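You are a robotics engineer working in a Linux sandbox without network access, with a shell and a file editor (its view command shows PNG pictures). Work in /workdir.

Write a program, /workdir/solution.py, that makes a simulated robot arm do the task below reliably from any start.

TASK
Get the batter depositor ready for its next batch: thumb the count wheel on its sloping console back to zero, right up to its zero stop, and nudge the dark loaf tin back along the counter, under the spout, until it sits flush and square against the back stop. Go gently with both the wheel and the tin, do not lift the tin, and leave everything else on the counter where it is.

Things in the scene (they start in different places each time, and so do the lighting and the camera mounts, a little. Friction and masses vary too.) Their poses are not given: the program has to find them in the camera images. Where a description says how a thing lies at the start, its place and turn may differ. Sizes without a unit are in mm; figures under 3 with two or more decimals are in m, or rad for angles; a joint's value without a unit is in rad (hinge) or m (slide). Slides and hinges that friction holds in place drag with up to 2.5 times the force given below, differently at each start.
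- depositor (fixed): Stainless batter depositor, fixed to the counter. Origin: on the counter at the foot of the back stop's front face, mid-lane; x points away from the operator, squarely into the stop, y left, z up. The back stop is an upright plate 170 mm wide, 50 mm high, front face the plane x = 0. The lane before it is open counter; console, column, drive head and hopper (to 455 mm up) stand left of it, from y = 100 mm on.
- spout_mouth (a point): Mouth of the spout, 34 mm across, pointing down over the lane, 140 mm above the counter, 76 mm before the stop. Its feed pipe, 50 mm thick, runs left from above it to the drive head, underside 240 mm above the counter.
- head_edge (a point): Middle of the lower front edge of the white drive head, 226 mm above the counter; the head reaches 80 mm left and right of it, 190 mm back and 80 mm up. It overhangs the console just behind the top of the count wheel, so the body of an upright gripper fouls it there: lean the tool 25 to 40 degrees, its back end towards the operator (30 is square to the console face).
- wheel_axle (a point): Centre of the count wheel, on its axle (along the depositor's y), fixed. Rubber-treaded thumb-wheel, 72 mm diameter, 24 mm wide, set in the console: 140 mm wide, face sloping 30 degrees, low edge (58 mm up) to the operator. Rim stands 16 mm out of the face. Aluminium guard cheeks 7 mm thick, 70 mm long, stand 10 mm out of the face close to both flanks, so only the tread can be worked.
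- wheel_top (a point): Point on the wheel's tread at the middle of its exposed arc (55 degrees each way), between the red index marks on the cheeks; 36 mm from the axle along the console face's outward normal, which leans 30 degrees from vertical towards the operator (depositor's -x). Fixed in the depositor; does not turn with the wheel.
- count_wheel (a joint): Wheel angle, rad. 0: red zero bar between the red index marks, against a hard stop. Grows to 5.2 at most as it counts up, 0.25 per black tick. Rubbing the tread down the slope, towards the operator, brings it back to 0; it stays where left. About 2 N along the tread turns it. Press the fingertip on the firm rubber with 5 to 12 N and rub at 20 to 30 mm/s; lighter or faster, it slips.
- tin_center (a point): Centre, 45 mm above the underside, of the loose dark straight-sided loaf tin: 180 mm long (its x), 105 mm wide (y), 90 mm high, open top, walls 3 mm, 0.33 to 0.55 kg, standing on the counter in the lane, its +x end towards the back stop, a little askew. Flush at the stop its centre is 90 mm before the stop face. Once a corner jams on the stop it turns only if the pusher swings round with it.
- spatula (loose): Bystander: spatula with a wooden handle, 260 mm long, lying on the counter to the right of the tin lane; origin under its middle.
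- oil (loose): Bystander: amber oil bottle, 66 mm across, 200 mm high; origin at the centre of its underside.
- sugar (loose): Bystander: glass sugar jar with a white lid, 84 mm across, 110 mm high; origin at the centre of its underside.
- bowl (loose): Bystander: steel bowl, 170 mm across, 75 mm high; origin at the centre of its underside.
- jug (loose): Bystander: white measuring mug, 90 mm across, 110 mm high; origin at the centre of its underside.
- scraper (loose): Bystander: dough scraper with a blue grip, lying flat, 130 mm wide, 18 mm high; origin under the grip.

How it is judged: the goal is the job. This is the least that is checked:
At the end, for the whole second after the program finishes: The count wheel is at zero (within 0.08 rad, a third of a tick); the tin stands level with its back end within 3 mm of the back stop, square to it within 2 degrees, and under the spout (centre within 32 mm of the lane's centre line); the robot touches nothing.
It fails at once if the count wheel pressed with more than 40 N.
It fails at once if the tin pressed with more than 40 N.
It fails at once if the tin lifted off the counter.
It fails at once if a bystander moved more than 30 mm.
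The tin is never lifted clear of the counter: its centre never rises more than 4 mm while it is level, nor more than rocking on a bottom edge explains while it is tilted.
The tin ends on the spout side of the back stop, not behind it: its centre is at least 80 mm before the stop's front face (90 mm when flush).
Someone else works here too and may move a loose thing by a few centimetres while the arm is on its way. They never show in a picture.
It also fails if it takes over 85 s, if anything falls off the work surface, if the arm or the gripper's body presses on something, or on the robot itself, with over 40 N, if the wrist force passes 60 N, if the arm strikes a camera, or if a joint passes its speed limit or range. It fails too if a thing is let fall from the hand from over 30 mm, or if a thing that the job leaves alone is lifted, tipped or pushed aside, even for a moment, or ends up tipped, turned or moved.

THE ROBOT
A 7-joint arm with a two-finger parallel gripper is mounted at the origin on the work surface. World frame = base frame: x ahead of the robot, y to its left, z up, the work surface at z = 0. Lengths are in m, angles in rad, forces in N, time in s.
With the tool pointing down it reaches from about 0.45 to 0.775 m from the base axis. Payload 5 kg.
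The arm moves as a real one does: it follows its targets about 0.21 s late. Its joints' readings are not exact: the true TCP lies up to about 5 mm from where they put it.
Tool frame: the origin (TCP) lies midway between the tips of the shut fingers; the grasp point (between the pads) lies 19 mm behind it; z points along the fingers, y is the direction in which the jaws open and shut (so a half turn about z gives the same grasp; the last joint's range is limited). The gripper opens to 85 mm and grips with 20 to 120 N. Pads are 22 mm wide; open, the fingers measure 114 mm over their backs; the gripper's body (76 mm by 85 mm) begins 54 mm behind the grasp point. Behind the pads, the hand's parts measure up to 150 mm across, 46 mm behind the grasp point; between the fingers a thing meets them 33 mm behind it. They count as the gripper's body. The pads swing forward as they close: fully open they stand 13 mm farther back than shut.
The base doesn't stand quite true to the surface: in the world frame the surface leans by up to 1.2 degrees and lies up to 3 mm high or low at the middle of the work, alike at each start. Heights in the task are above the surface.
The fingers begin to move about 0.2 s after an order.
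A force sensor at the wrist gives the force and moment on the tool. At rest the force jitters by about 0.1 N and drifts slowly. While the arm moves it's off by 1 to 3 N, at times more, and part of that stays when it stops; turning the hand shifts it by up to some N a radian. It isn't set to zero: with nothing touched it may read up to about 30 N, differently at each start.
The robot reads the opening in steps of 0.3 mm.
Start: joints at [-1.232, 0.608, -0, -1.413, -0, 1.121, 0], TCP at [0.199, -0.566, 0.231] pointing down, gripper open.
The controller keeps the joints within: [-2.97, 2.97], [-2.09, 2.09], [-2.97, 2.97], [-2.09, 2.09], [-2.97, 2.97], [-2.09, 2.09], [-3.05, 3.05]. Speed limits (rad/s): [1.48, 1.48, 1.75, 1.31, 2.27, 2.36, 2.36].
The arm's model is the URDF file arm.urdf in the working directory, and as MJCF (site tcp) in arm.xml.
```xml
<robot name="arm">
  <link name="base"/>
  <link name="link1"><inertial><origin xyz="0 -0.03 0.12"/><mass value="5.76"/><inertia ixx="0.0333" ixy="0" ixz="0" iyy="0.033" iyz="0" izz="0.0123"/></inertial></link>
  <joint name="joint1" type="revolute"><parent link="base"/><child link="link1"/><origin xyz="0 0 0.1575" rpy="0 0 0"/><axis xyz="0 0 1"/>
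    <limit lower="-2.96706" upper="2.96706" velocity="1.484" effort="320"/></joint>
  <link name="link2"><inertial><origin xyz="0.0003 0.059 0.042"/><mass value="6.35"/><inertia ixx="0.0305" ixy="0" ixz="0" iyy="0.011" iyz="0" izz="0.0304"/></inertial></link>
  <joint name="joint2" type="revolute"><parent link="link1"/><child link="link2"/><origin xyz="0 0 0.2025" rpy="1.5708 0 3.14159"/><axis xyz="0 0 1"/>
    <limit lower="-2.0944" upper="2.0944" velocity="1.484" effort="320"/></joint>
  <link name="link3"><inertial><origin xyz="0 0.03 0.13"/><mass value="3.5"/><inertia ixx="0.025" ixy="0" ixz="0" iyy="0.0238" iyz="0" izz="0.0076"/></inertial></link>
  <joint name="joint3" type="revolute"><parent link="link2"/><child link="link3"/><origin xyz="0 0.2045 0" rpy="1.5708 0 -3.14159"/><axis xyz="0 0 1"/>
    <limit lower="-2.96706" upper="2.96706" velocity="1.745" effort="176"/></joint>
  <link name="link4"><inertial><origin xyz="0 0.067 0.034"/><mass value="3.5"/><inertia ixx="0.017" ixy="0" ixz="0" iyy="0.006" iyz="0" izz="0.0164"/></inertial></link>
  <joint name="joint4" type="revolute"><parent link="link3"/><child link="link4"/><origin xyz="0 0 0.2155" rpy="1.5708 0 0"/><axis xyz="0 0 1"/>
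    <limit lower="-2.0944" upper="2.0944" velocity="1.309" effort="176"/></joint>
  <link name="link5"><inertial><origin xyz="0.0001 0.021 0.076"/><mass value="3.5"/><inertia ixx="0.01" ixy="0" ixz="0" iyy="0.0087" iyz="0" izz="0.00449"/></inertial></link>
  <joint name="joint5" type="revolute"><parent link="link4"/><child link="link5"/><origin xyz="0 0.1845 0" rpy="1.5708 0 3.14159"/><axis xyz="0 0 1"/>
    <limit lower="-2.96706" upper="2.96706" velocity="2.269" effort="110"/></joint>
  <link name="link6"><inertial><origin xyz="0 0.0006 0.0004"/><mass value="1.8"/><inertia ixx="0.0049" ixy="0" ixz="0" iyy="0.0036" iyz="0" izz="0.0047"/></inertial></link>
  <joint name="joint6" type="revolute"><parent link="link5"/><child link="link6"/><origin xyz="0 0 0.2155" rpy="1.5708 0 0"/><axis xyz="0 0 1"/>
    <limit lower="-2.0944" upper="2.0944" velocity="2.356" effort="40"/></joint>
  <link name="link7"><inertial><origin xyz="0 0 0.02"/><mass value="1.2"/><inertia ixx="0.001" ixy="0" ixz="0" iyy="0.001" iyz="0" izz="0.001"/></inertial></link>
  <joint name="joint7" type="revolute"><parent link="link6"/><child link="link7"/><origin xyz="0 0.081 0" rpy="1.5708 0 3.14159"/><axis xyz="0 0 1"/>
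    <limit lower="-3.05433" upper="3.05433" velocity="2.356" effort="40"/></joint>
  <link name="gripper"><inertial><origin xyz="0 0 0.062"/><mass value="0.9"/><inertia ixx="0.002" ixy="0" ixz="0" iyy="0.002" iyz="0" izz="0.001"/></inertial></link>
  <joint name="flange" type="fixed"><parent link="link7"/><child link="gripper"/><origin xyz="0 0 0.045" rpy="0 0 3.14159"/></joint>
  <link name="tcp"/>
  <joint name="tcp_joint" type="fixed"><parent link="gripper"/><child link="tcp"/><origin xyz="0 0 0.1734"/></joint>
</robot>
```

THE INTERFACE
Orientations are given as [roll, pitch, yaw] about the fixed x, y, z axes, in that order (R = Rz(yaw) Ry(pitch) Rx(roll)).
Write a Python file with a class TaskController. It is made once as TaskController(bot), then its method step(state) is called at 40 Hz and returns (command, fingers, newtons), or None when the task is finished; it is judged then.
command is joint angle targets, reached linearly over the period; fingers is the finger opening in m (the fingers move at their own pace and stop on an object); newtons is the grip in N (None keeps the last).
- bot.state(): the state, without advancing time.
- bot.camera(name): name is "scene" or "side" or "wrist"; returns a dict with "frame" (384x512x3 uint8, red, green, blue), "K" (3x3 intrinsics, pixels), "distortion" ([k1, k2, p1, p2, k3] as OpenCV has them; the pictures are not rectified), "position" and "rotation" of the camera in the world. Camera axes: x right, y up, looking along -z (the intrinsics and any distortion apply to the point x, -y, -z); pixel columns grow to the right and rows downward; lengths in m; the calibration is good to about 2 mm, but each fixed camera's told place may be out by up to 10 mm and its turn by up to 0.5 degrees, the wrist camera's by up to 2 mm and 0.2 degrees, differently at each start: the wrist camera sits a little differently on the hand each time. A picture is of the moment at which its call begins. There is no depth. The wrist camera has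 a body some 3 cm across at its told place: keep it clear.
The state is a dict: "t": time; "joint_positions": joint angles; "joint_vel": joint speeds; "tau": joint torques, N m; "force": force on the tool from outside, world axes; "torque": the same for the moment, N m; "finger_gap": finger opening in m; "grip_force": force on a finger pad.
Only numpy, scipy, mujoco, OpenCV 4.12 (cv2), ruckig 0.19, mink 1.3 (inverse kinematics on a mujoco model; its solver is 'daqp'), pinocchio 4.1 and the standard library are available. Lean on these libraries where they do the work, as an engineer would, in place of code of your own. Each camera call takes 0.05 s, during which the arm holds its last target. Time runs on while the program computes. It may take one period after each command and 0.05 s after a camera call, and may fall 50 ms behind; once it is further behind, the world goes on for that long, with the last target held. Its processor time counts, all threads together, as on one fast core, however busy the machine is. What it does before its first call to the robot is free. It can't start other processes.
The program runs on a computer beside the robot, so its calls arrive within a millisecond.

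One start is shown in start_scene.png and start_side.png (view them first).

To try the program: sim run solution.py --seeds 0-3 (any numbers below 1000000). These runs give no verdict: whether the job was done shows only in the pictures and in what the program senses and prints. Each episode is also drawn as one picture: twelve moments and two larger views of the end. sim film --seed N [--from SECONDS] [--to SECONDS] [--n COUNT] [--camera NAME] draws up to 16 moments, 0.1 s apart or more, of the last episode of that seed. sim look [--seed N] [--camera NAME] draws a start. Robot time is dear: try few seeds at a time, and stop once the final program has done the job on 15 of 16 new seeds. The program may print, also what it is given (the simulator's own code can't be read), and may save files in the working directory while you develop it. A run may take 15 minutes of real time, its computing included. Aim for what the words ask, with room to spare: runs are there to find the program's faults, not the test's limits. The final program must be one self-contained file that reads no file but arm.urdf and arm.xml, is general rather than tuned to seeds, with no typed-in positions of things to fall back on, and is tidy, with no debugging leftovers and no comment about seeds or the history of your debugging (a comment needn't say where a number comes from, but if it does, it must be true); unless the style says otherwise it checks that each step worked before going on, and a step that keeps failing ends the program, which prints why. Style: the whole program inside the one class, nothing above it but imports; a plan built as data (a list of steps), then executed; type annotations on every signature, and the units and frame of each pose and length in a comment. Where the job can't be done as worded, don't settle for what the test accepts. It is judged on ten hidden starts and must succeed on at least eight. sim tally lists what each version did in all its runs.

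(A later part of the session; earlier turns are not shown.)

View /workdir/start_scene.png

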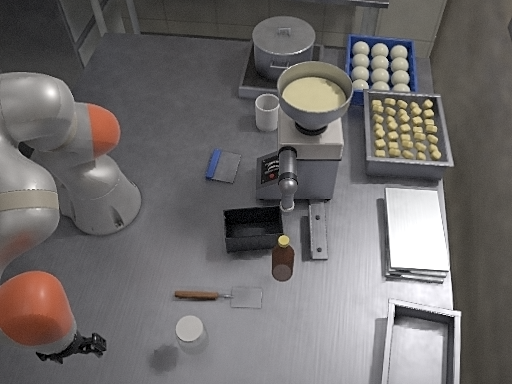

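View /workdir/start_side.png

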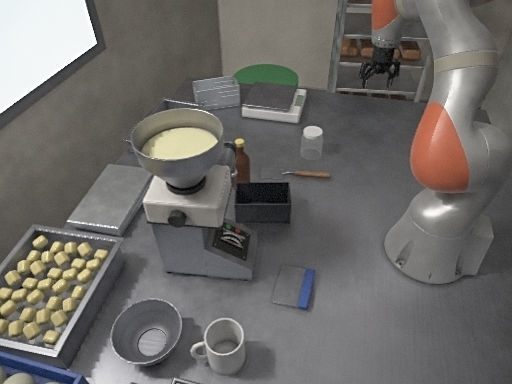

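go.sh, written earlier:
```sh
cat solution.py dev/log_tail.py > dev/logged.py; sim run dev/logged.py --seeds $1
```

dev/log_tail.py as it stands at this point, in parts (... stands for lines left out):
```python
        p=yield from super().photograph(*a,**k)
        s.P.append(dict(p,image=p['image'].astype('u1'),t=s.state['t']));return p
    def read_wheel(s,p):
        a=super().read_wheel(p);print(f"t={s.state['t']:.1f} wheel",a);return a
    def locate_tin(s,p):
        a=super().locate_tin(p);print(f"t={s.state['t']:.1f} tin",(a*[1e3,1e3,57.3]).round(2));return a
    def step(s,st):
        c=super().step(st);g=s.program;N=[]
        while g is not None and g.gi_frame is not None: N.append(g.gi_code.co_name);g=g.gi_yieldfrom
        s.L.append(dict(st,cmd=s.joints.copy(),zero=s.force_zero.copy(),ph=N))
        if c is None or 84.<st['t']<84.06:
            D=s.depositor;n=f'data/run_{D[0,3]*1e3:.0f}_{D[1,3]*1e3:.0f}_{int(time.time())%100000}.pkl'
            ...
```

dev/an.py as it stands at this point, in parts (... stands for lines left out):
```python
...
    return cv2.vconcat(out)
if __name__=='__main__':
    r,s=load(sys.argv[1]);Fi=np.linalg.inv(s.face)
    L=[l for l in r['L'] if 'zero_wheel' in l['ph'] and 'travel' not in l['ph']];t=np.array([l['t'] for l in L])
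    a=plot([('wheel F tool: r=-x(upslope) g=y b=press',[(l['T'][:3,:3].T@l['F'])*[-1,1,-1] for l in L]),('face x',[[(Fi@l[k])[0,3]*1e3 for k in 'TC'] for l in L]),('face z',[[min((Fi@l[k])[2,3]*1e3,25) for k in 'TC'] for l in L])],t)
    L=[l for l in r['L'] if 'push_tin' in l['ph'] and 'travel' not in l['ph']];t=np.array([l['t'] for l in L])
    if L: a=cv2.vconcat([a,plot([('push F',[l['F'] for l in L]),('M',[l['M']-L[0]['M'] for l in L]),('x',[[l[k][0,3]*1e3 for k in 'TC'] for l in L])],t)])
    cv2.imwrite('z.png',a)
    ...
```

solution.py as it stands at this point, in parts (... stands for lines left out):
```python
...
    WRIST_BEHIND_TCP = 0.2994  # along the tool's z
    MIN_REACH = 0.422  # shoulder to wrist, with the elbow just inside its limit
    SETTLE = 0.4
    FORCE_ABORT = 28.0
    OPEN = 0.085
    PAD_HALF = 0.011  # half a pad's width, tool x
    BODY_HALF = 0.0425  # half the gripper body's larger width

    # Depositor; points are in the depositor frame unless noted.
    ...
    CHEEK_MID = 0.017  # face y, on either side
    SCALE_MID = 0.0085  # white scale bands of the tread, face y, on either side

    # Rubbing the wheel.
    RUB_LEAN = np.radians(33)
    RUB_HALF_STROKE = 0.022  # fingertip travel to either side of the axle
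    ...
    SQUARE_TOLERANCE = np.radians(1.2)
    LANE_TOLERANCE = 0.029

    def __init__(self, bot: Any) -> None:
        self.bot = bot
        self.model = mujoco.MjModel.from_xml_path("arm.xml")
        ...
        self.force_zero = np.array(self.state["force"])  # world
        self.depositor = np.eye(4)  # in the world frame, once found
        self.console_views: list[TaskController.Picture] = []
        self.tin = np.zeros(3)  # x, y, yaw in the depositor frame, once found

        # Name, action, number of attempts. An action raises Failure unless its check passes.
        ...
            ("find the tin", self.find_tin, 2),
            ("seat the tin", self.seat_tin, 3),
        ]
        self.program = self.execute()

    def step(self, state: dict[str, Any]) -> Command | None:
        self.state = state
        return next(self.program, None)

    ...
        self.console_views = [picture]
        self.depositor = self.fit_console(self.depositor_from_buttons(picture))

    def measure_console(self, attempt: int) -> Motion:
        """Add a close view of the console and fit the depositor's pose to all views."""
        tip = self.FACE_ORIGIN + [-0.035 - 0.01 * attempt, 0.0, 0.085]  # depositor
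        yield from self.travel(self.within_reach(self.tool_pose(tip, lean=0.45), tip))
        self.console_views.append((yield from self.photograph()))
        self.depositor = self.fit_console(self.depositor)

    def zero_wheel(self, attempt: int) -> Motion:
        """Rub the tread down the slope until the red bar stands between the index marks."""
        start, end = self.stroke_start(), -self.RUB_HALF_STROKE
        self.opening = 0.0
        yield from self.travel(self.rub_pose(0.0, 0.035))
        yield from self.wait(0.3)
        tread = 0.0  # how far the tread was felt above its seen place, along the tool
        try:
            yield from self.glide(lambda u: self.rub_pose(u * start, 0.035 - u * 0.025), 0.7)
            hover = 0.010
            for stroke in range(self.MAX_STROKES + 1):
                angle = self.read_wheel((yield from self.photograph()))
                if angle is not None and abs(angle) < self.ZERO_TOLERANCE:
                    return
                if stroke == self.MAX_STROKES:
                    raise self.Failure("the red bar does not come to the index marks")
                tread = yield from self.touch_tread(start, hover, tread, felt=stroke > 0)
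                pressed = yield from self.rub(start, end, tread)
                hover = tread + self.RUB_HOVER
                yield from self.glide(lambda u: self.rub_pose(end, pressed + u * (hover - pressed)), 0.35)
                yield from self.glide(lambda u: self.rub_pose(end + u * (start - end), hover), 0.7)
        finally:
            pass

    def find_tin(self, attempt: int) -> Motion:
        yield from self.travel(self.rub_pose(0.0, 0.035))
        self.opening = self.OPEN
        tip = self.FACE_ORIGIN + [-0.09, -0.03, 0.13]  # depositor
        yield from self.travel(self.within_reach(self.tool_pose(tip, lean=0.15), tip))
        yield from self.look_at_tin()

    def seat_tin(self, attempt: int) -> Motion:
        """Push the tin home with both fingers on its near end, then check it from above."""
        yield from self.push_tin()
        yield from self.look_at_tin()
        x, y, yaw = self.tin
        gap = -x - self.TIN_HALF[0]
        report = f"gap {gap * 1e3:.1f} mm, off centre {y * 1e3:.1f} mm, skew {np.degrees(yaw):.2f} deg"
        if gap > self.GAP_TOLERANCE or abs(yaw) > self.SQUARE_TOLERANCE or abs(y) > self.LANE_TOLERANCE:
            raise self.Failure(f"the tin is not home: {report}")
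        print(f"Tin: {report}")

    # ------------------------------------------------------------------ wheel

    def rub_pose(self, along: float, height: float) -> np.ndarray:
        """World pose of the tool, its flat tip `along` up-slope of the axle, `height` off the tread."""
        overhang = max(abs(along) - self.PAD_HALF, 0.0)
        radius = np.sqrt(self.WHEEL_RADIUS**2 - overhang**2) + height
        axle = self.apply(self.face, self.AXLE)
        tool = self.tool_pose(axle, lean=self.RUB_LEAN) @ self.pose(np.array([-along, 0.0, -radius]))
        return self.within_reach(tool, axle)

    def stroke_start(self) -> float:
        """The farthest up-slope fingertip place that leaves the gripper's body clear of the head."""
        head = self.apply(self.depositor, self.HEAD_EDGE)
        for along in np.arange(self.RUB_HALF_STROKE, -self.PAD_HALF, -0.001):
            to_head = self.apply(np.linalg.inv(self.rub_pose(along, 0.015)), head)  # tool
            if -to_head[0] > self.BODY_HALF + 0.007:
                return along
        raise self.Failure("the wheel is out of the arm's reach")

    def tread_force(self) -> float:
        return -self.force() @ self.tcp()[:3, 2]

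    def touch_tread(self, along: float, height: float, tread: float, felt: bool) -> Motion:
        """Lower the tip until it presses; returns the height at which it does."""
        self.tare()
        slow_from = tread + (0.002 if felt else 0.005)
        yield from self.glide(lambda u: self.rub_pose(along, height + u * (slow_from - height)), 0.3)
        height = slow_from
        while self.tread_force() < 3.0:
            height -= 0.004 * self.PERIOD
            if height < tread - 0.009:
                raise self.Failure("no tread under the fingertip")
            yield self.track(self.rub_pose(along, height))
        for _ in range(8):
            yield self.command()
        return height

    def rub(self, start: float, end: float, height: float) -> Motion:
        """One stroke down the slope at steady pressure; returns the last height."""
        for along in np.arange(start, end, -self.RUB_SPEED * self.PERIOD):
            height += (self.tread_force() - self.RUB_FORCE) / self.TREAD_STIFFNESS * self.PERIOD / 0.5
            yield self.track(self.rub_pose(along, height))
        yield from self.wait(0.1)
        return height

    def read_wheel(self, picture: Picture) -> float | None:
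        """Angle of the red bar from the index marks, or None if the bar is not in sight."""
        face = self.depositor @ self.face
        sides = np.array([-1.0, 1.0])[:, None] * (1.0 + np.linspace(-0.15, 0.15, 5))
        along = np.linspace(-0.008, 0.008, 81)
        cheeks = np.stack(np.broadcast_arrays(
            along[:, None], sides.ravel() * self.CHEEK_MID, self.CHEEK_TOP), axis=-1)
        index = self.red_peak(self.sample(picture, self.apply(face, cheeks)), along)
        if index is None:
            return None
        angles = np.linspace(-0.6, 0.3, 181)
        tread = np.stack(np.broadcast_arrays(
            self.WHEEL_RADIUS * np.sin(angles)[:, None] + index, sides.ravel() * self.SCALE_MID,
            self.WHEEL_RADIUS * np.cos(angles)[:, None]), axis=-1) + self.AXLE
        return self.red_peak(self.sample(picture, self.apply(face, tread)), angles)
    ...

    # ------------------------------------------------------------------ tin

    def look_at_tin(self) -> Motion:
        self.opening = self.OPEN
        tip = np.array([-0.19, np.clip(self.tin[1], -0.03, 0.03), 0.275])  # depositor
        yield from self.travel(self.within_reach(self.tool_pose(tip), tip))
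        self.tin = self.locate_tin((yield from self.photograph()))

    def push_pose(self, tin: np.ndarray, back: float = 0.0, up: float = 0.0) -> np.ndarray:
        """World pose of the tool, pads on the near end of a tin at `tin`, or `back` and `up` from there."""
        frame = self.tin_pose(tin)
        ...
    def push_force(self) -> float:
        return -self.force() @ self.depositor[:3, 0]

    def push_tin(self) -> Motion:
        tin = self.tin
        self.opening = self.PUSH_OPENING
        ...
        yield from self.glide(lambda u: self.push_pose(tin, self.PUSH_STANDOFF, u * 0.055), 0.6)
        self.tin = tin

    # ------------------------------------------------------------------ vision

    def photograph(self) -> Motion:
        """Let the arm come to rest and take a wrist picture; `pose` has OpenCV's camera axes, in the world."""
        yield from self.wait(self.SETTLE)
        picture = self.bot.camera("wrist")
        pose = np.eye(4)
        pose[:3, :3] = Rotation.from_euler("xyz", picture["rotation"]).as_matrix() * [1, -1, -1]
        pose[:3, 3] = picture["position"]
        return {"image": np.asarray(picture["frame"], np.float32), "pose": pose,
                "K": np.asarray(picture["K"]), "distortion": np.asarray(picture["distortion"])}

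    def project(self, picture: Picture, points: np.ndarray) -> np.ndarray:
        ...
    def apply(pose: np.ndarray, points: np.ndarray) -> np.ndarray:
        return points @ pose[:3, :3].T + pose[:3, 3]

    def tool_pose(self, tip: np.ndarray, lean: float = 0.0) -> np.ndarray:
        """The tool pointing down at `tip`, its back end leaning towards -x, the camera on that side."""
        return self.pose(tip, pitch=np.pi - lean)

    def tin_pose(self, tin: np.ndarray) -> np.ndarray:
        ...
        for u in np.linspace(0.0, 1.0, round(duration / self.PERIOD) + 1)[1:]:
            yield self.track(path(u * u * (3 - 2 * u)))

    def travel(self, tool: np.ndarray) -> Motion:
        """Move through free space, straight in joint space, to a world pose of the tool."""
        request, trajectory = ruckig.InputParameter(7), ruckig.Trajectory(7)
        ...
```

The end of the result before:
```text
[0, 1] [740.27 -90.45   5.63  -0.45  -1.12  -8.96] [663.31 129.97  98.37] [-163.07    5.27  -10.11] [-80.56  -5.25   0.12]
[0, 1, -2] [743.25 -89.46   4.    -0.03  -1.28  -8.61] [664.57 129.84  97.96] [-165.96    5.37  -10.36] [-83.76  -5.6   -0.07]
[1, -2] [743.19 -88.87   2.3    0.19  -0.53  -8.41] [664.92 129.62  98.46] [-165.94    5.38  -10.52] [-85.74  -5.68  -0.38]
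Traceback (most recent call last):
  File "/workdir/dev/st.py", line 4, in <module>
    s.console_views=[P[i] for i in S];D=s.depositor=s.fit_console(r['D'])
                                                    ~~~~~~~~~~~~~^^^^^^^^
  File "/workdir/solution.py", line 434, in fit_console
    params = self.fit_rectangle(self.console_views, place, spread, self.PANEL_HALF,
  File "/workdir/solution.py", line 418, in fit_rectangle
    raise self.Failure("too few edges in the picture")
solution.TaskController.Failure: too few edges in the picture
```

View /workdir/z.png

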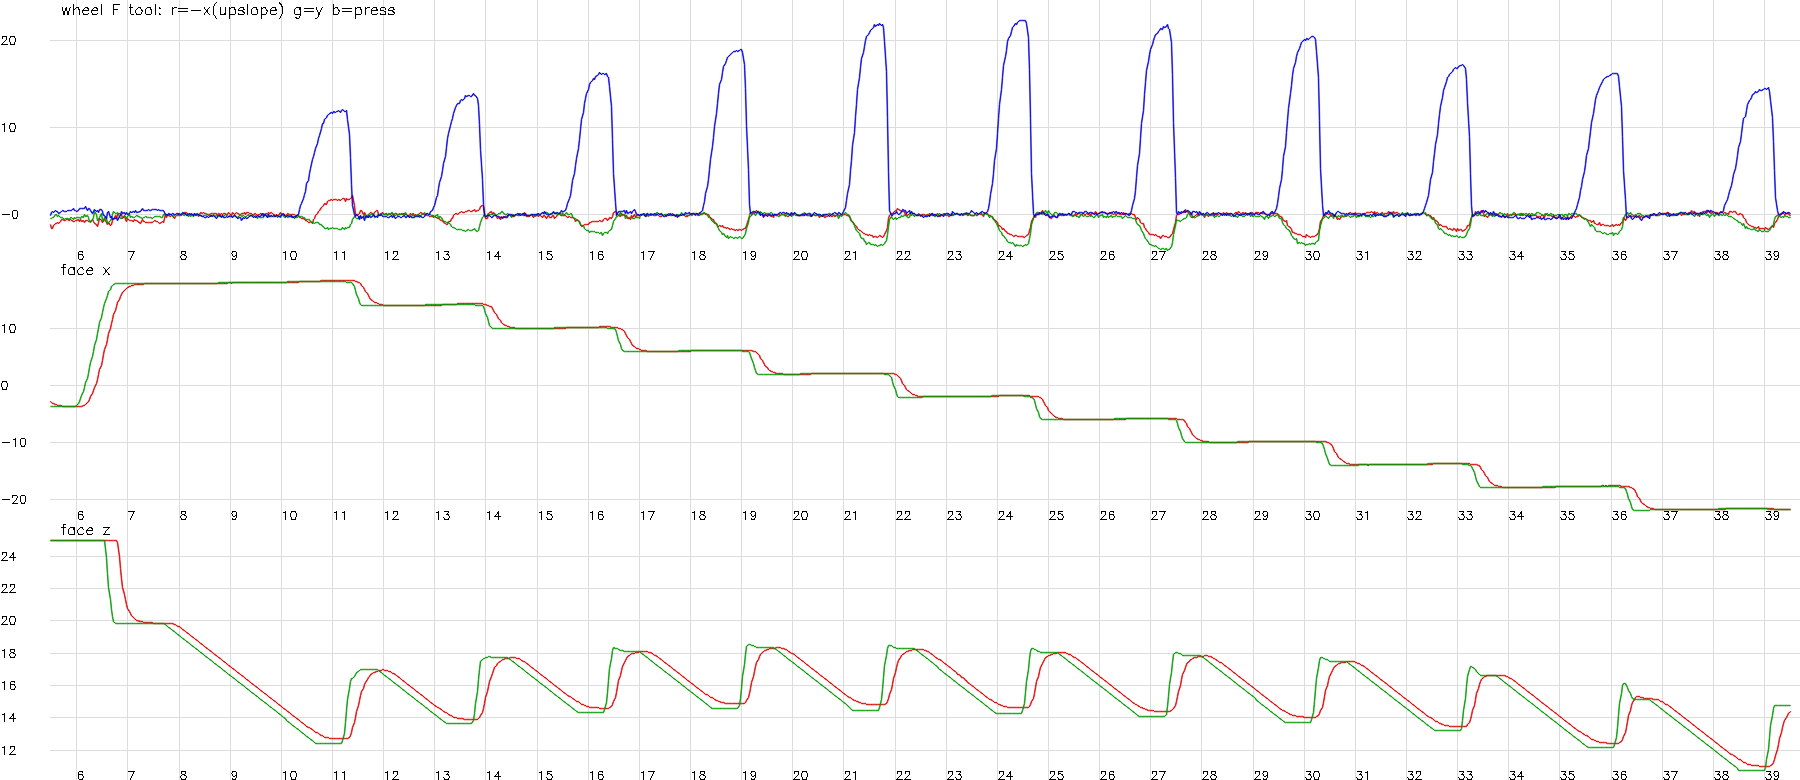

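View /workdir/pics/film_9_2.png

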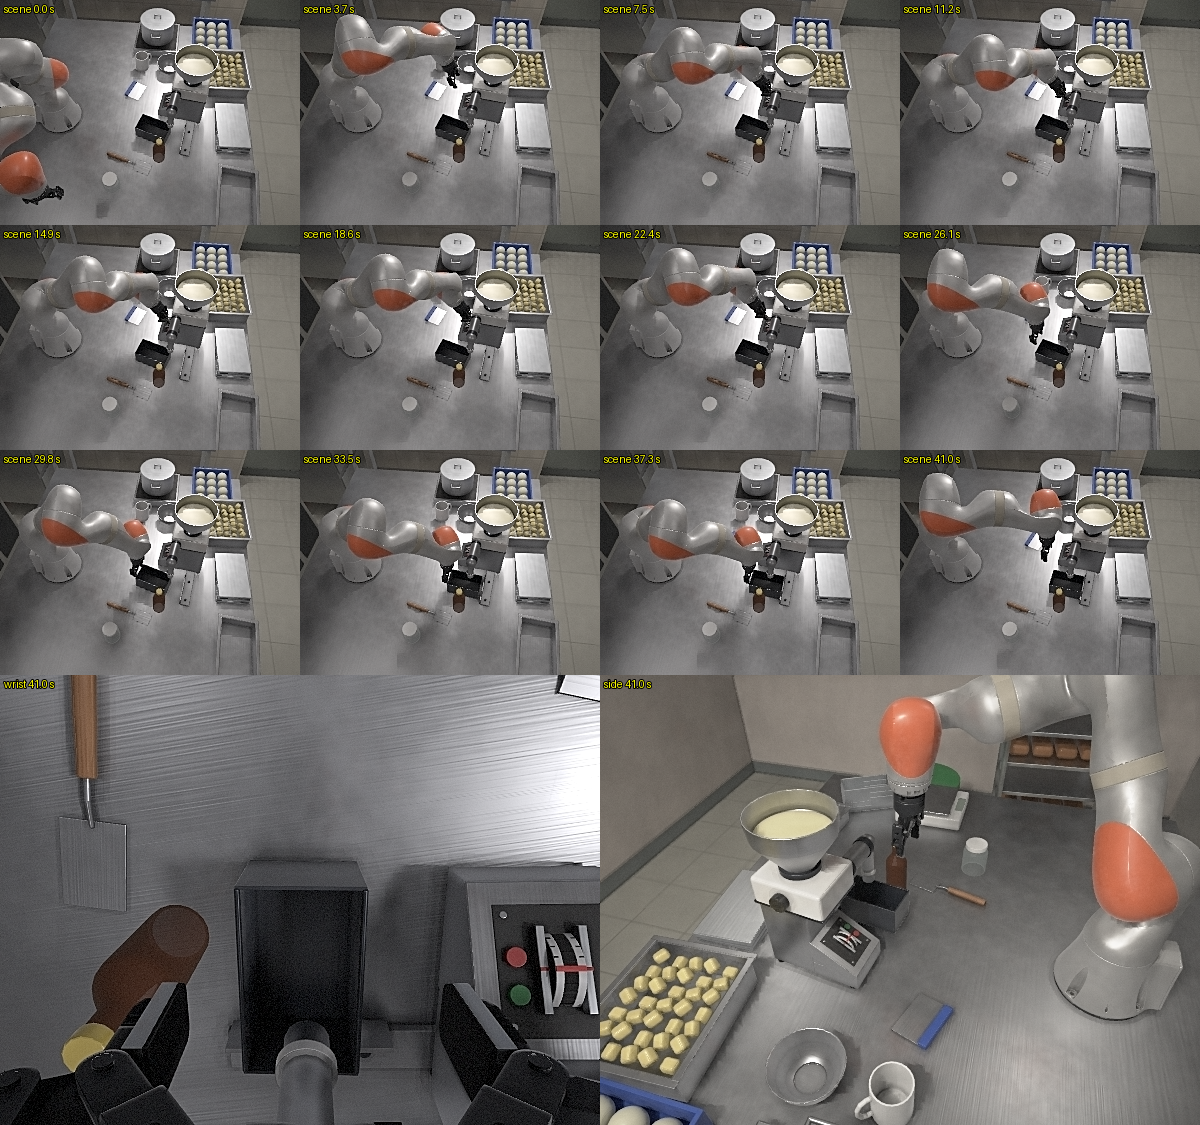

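```bash
cd /workdir; python - <<'E'
s=open('solution.py').read()
def between(a,b,new):
    global s
    i=s.index(a);j=s.index(b,i);s=s[:i]+new+s[j:]
s=s.replace("    FORCE_ABORT = 28.0\n","").replace("    BODY_HALF = 0.0425","    TIP_FLAT = 0.0073  # half the flat of the shut fingertips, tool x\n    BODY_HALF = 0.0425")
between("    # Rubbing the wheel.","    def __init__",'''    # Rubbing the wheel. Along: the fingertip's place up-slope of the axle, square to the tool.
    # Height: its distance off the seen tread, along the tool.
    RUB_LEAN = np.radians(32)
    RUB_PLACES = np.linspace(0.012, -0.012, 7)  # along, from a stroke's start to its end
    RUB_STIFFNESS = 26e3 / (1 + (RUB_PLACES / 0.015) ** 2)  # N/m; the pads give more off centre
    RUB_SPEED = 0.023
    RUB_FORCE = 9.0
    RUB_FORCE_LIMIT = 20.0
    RUB_HOVER = 0.004  # lift between strokes
    RUB_CLEAR = 0.035  # height at which the hand comes and goes
    PEEK_ALONG = 0.018  # from here the camera sees the index marks past the fingertips
    FEEL_SPEED = 0.0016
    ZERO_TOLERANCE = 0.03
    MAX_STROKES = 14

    # Pushing the tin.
    TIN_HALF = (0.090, 0.0525)  # tin x and y
    TIN_HEIGHT = 0.090
    PUSH_OPENING = 0.070
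    PUSH_TIP_HEIGHT = 0.060  # TCP above the counter
    PUSH_STANDOFF = 0.015  # pads behind the tin as they come down
    PUSH_RISE = 0.055  # lifts the fingertips over the rim
    PUSH_SPEED = 0.025
    SEAT_SPEED = 0.0025
    SEAT_FORCE = 7.0
    STOP_DOUBT = 0.012  # the stop must be felt within this of where it was seen
    SQUARE_TOLERANCE = np.radians(1.2)
    LANE_TOLERANCE = 0.029

''')
between("        self.tin = np.zeros(3)","        self.program",'''        self.rub_heights = np.zeros(len(self.RUB_PLACES))  # heights that press with RUB_FORCE
        self.tin = np.zeros(3)  # x, y, yaw in the depositor frame, once found
        self.tin_snapshot = np.zeros(0)  # how the scene camera saw it then

        # Name, action, number of attempts. An action raises Failure unless its check passes.
        self.plan = [
            ("find the depositor", self.find_depositor, 3),
            ("measure the console", self.measure_console, 2),
            ("feel for the wheel's tread", self.feel_tread, 2),
            ("zero the count wheel", self.zero_wheel, 1),
            ("find the tin", self.find_tin, 2),
            ("seat the tin", self.seat_tin, 3),
        ]
''')
between("    def measure_console","    def read_wheel",'''    def measure_console(self, attempt: int) -> Motion:
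        """Add a side view and a close view of the console, and fit the depositor's pose to all views."""
        back = np.array([-0.01 * attempt, 0.0, 0.0])
        for offset, lean, yaw in (([-0.065, -0.08, 0.16], 0.25, 0.5), ([-0.035, 0.0, 0.085], 0.45, 0.0)):
            yield from self.hover(self.FACE_ORIGIN + offset + back, lean, yaw)
            self.console_views.append((yield from self.photograph()))
        self.depositor = self.fit_console(self.depositor)

    def feel_tread(self, attempt: int) -> Motion:
        """Lower the shut fingertips onto the wheel to learn at what height they press on it."""
        head = self.apply(self.depositor, self.HEAD_EDGE)  # world
        if -self.apply(np.linalg.inv(self.rub_pose(self.PEEK_ALONG, 0.01)), head)[0] < self.BODY_HALF:
            raise self.Failure("the hand cannot lean far enough to clear the drive head")
        self.opening = 0.0
        yield from self.travel(self.rub_pose(0.0, self.RUB_CLEAR))
        height = 0.005 + 0.005 * attempt
        yield from self.glide(lambda u: self.rub_pose(0.0, self.RUB_CLEAR + u * (height - self.RUB_CLEAR)), 0.9)
        yield from self.wait(self.SETTLE)
        self.tare()
        while self.tread_force() < 1.5 and height > -0.006:
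            height -= self.FEEL_SPEED * self.PERIOD
            yield self.track(self.rub_pose(0.0, height))
        yield from self.wait(0.5)
        pressed = self.tread_force()
        yield from self.glide(lambda u: self.rub_pose(0.0, height + u * self.RUB_HOVER), 0.25)
        if pressed < 3.0:
            raise self.Failure("no tread under the fingertips")
        self.rub_heights = height + pressed / self.RUB_STIFFNESS.max() - self.RUB_FORCE / self.RUB_STIFFNESS

    def zero_wheel(self, attempt: int) -> Motion:
        """Rub the tread down the slope until the red bar stands between the index marks."""
        along, hover = 0.0, self.rub_heights.max() + self.RUB_HOVER
        for stroke in range(self.MAX_STROKES + 1):
            yield from self.glide(lambda u: self.rub_pose(along + u * (self.PEEK_ALONG - along), hover), 0.4)
            angle = self.read_wheel((yield from self.photograph()))
            at_zero = angle is not None and abs(angle) < self.ZERO_TOLERANCE
            if at_zero or stroke == self.MAX_STROKES:
                break
            along = yield from self.rub(hover)
        yield from self.travel(self.rub_pose(0.0, self.RUB_CLEAR))
        if not at_zero:
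            raise self.Failure("the red bar does not come to the index marks")
        print(f"Wheel: {angle:.3f} rad after {stroke} strokes")

    def find_tin(self, attempt: int) -> Motion:
        """Back out from under the drive head and look down on the lane."""
        self.opening = self.OPEN
        yield from self.hover(self.FACE_ORIGIN + [-0.09, -0.04, 0.14], lean=0.15)
        yield from self.look_at_tin(refit=True)

    def seat_tin(self, attempt: int) -> Motion:
        """Push the tin home with both fingers on its near end, then check it from above."""
        if attempt > 0:
            yield from self.look_at_tin()
        yield from self.reach_behind_tin()
        felt_stop = yield from self.push_tin()
        yield from self.look_at_tin()
        x, y, yaw = self.tin
        gap = -x - self.TIN_HALF[0]
        report = f"gap {gap * 1e3:.1f} mm, off centre {y * 1e3:.1f} mm, skew {np.degrees(yaw):.2f} deg"
        if not felt_stop:
            raise self.Failure(f"the tin did not meet the stop: {report}")
        if abs(gap) > self.STOP_DOUBT or abs(yaw) > self.SQUARE_TOLERANCE or abs(y) > self.LANE_TOLERANCE:
            raise self.Failure(f"the tin is not home: {report}")
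        print(f"Tin: felt against the stop; seen with {report}")

    # ------------------------------------------------------------------ wheel

    def rub_pose(self, along: float, height: float) -> np.ndarray:
        """World pose of the tool with its tip `along` up-slope of the axle and `height` off the tread."""
        overhang = max(abs(along) - self.TIP_FLAT, 0.0)
        radius = np.sqrt(self.WHEEL_RADIUS**2 - overhang**2) + height
        axle = self.apply(self.face, self.AXLE)  # depositor
        tool = self.tool_pose(axle, self.RUB_LEAN) @ self.pose(np.array([-along, 0.0, -radius]))
        return self.within_reach(tool, axle)

    def tread_force(self) -> float:
        return -self.force() @ self.tcp()[:3, 2]

    def rub(self, hover: float) -> Motion:
        """One stroke down the slope, from and back to height `hover`; returns where along it ended.

        The arm lags too much to regulate the pressure within a stroke, so each stroke's
        force errors correct the heights of the next.
        """
        places, heights = self.RUB_PLACES, self.rub_heights
        axle = self.apply(self.depositor @ self.face, self.AXLE)  # world
        self.tare()
        yield from self.glide(lambda u: self.rub_pose(
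            self.PEEK_ALONG + min(1.5 * u, 1.0) * (places[0] - self.PEEK_ALONG), hover + u * (heights[0] - hover)), 0.35)
        yield from self.wait(0.3)
        stroke = np.arange(places[0], places[-1], -self.RUB_SPEED * self.PERIOD)
        felt = []
        for along in np.append(stroke, [places[-1]] * 6):
            height = np.interp(-along, -places, heights)
            yield self.track(self.rub_pose(along, height))
            felt.append((self.apply(np.linalg.inv(self.tcp()), axle)[0], self.tread_force()))
            if felt[-1][1] > self.RUB_FORCE_LIMIT:
                break
        felt_along, force = np.array(felt[-1:] if len(felt) < 8 else felt[7:]).T
        weights = np.exp(-abs(places[:, None] - felt_along) / 0.002)
        excess = weights @ force / weights.sum(axis=1) - self.RUB_FORCE
        self.rub_heights = heights + 0.7 * excess / self.RUB_STIFFNESS
        yield from self.glide(lambda u: self.rub_pose(along, height + u * (hover - height)), 0.2)
        return along

''')
between("    def look_at_tin","    def push_pose",'''    def look_at_tin(self, refit: bool = False) -> Motion:
        """Measure the tin from above; with `refit`, this picture also refines the depositor's pose."""
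        self.opening = self.OPEN
        yield from self.hover(np.array([-0.19, np.clip(self.tin[1], -0.03, 0.03), 0.275]))
        picture = yield from self.photograph()
        if refit:
            self.console_views.append(picture)
            self.depositor = self.fit_console(self.depositor)
        scene = self.picture("scene")
        self.tin = self.locate_tin(picture)
        self.tin_snapshot = self.snapshot(scene)

    def snapshot(self, scene: Picture) -> np.ndarray:
        """Log brightness about the tin's far half, which the hand does not hide from the scene camera."""
        xs, ys = np.arange(-0.02, 0.13, 0.003), np.arange(-0.09, 0.09, 0.003)  # tin
        grid = np.stack(np.broadcast_arrays(xs[:, None], ys, self.TIN_HEIGHT), axis=-1)
        shade = cv2.blur(self.shade(scene, self.apply(self.depositor @ self.tin_pose(self.tin), grid)), (3, 3))
        return shade - np.median(shade)

    def tin_was_moved(self) -> bool:
        change = self.snapshot(self.picture("scene")) - self.tin_snapshot
        return np.mean(abs(change - np.median(change)) > 0.7) > 0.02

''')
between("    def push_tin","    # ------------------------------------------------------------------ vision",'''    def reach_behind_tin(self) -> Motion:
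        """Bring the fingers down behind the tin, unless it has been moved since it was measured."""
        tin = self.tin

        def lowered(share: float) -> np.ndarray:
            return self.push_pose(tin, self.PUSH_STANDOFF, self.PUSH_RISE * (1 - share))

        self.opening = self.PUSH_OPENING
        yield from self.travel(lowered(0.0))
        yield from self.wait(self.SETTLE)
        if self.tin_was_moved():
            raise self.Failure("the tin has been moved")
        self.tare()
        share = yield from self.glide(lowered, 2.0, force_limit=4.0)
        if share == 1.0:
            yield from self.wait(0.3)
            if not self.tin_was_moved():
                return
        yield from self.glide(lambda u: lowered(share * (1 - np.sqrt(u))), 0.8)
        raise self.Failure("the tin has been moved" if share == 1.0 else "the fingers met something on the way down")

    def advance(self, tin: np.ndarray) -> Motion:
        """Push from pose `tin` until the stop resists; returns the pose reached and whether it did."""
        while self.stop_gap(tin) > -self.STOP_DOUBT:
            if self.push_force() > self.SEAT_FORCE:
                return tin, True
            speed = np.clip((self.stop_gap(tin) - 0.004) * 2.0, self.SEAT_SPEED, self.PUSH_SPEED)
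            tin = self.steer(tin, speed * self.PERIOD)
            yield self.track(self.push_pose(tin))
        return tin, False

    def swung(self, tin: np.ndarray, share: float) -> np.ndarray:
        """The tin's pose turned about its leading corner by `share` of the way to square."""
        corner = np.array([self.TIN_HALF[0], -np.sign(tin[2]) * self.TIN_HALF[1], 0.0])  # tin
        yaw = tin[2] * (1 - share)
        centre = self.apply(self.pose(self.apply(self.tin_pose(tin), corner), yaw), -corner)
        return np.array([centre[0], centre[1], yaw])

    def push_tin(self) -> Motion:
        """Steer the tin to the stop, swing it square if a corner arrives first, and withdraw."""
        tin = self.tin
        self.tare()
        yield from self.glide(lambda u: self.push_pose(tin, self.PUSH_STANDOFF * (1 - u)), 1.2, self.SEAT_FORCE)
        tin, felt_stop = yield from self.advance(tin)
        if felt_stop and abs(tin[2]) > np.radians(0.3):
            eased = tin - [0.0015, 0.0, 0.0]
            yield from self.glide(lambda u: self.push_pose(self.swung(eased, u)), 0.6 + 15 * abs(tin[2]))
            yield from self.wait(0.3)
            tin, felt_stop = yield from self.advance(self.swung(eased, 1.0))
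        yield from self.glide(lambda u: self.push_pose(tin, np.sqrt(u) * self.PUSH_STANDOFF), 0.8)
        yield from self.glide(lambda u: self.push_pose(tin, self.PUSH_STANDOFF, u * self.PUSH_RISE), 0.6)
        return felt_stop

''')
between("    def photograph","        pose = np.eye(4)",'''    def photograph(self) -> Motion:
        """Let the arm come to rest and return a wrist picture."""
        yield from self.wait(self.SETTLE)
        return self.picture("wrist")

    def picture(self, camera: str) -> Picture:
        """A camera's picture; its `pose` is in the world frame, with OpenCV's camera axes."""
        picture = self.bot.camera(camera)
''')
s=s.replace('''    def tool_pose(self, tip: np.ndarray, lean: float = 0.0) -> np.ndarray:
        """The tool pointing down at `tip`, its back end leaning towards -x, the camera on that side."""
        return self.pose(tip, pitch=np.pi - lean)''','''    def tool_pose(self, tip: np.ndarray, lean: float = 0.0, yaw: float = 0.0) -> np.ndarray:
        """The tool pointing down at `tip`, in tip's frame; at no yaw its back end and camera lean towards -x."""
        return self.pose(tip, yaw, pitch=np.pi - lean)''')
between("    def glide","    def travel",'''    def glide(self, path: Callable[[float], np.ndarray], duration: float, force_limit: float = np.inf) -> Motion:
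        """Follow the tool's world poses path(0..1) smoothly; returns how far it got within the force limit."""
        share = 0.0
        for u in np.linspace(0.0, 1.0, round(duration / self.PERIOD) + 1)[1:]:
            if np.linalg.norm(self.force()) > force_limit:
                break
            share = u * u * (3 - 2 * u)
            yield self.track(path(share))
        return share

    def hover(self, tip: np.ndarray, lean: float = 0.0, yaw: float = 0.0) -> Motion:
        """Travel until the TCP is at `tip`, in the depositor frame."""
        yield from self.travel(self.within_reach(self.tool_pose(tip, lean, yaw), tip))

''')
open('solution.py','w').write(s)
s=open('dev/log_tail.py').read()
s=s.replace("    def step(","""    def snapshot(s,p):
        s.S.append(dict(p,image=p['image'].astype('u1'),t=s.state['t']));return super().snapshot(p)
    def tin_was_moved(s):
        r=super().tin_was_moved();c=Base.snapshot(s,dict(s.S[-1],image=s.S[-1]['image'].astype('f4')))-s.tin_snapshot;c=abs(c-np.median(c));print('moved',r,np.mean(c>.7).round(3),np.mean(c>.4).round(3),c.max().round(2));return r
    def step(""").replace("s.P=[]","s.P=[];s.S=[Base.picture(s,'scene')]").replace("D=D)","D=D,S=s.S,D0=s.D0)").replace("s.L=[];","s.L=[];s.D0=None;").replace("        s.L.append","        if 'zero_wheel' in N: s.D0=s.depositor\n        s.L.append")
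s=s.replace("""print(f"t={s.state['t']:.1f} wheel",a);""","""(a is None or print(f"t={s.state['t']:.1f} wheel {a:.3f}"));""")
open('dev/log_tail.py','w').write(s)
s=open('dev/an.py').read()
s=s.replace("if 'zero_wheel' in l['ph'] and","if {'zero_wheel','feel_tread'}&set(l['ph']) and").replace("if 'push_tin' in l['ph'] and","if {'push_tin','reach_behind_tin'}&set(l['ph']) and")
open('dev/an.py','w').write(s)
E
sh dev/go.sh 1; python -m dev.an $(ls -t data/run*|head -1)
```

View /workdir/z.png

View /workdir/z1.png

```text
seed 1: ran (52.99 s, 0.37 s of it while the program computed)
  peaks (forces smoothed over 0.04 s; joint_speed as a share of its limit): {'wrist_N': 12.11, 'joint_speed': 0.65}
  printed:
    t=31.5 wheel -0.000
    Wheel: -0.000 rad after 6 strokes
    t=34.9 tin [-188.51   -1.11   -1.71]
    moved False 0.0 0.0 0.4
    moved False 0.0 0.0 0.34
    t=51.4 tin [-91.73  -0.9    0.19]
    Tin: felt against the stop; seen with gap 1.7 mm, off centre -0.9 mm, skew 0.19 deg
    Done: the wheel is at zero and the tin is against the stop.
    data/run_698_42_18186.pkl [0.6984 0.0421 0.0041] [ 0.08 -0.74  7.72]
seed 1 drawn, picture: /workdir/pics/film_11_1.png
1 run
```

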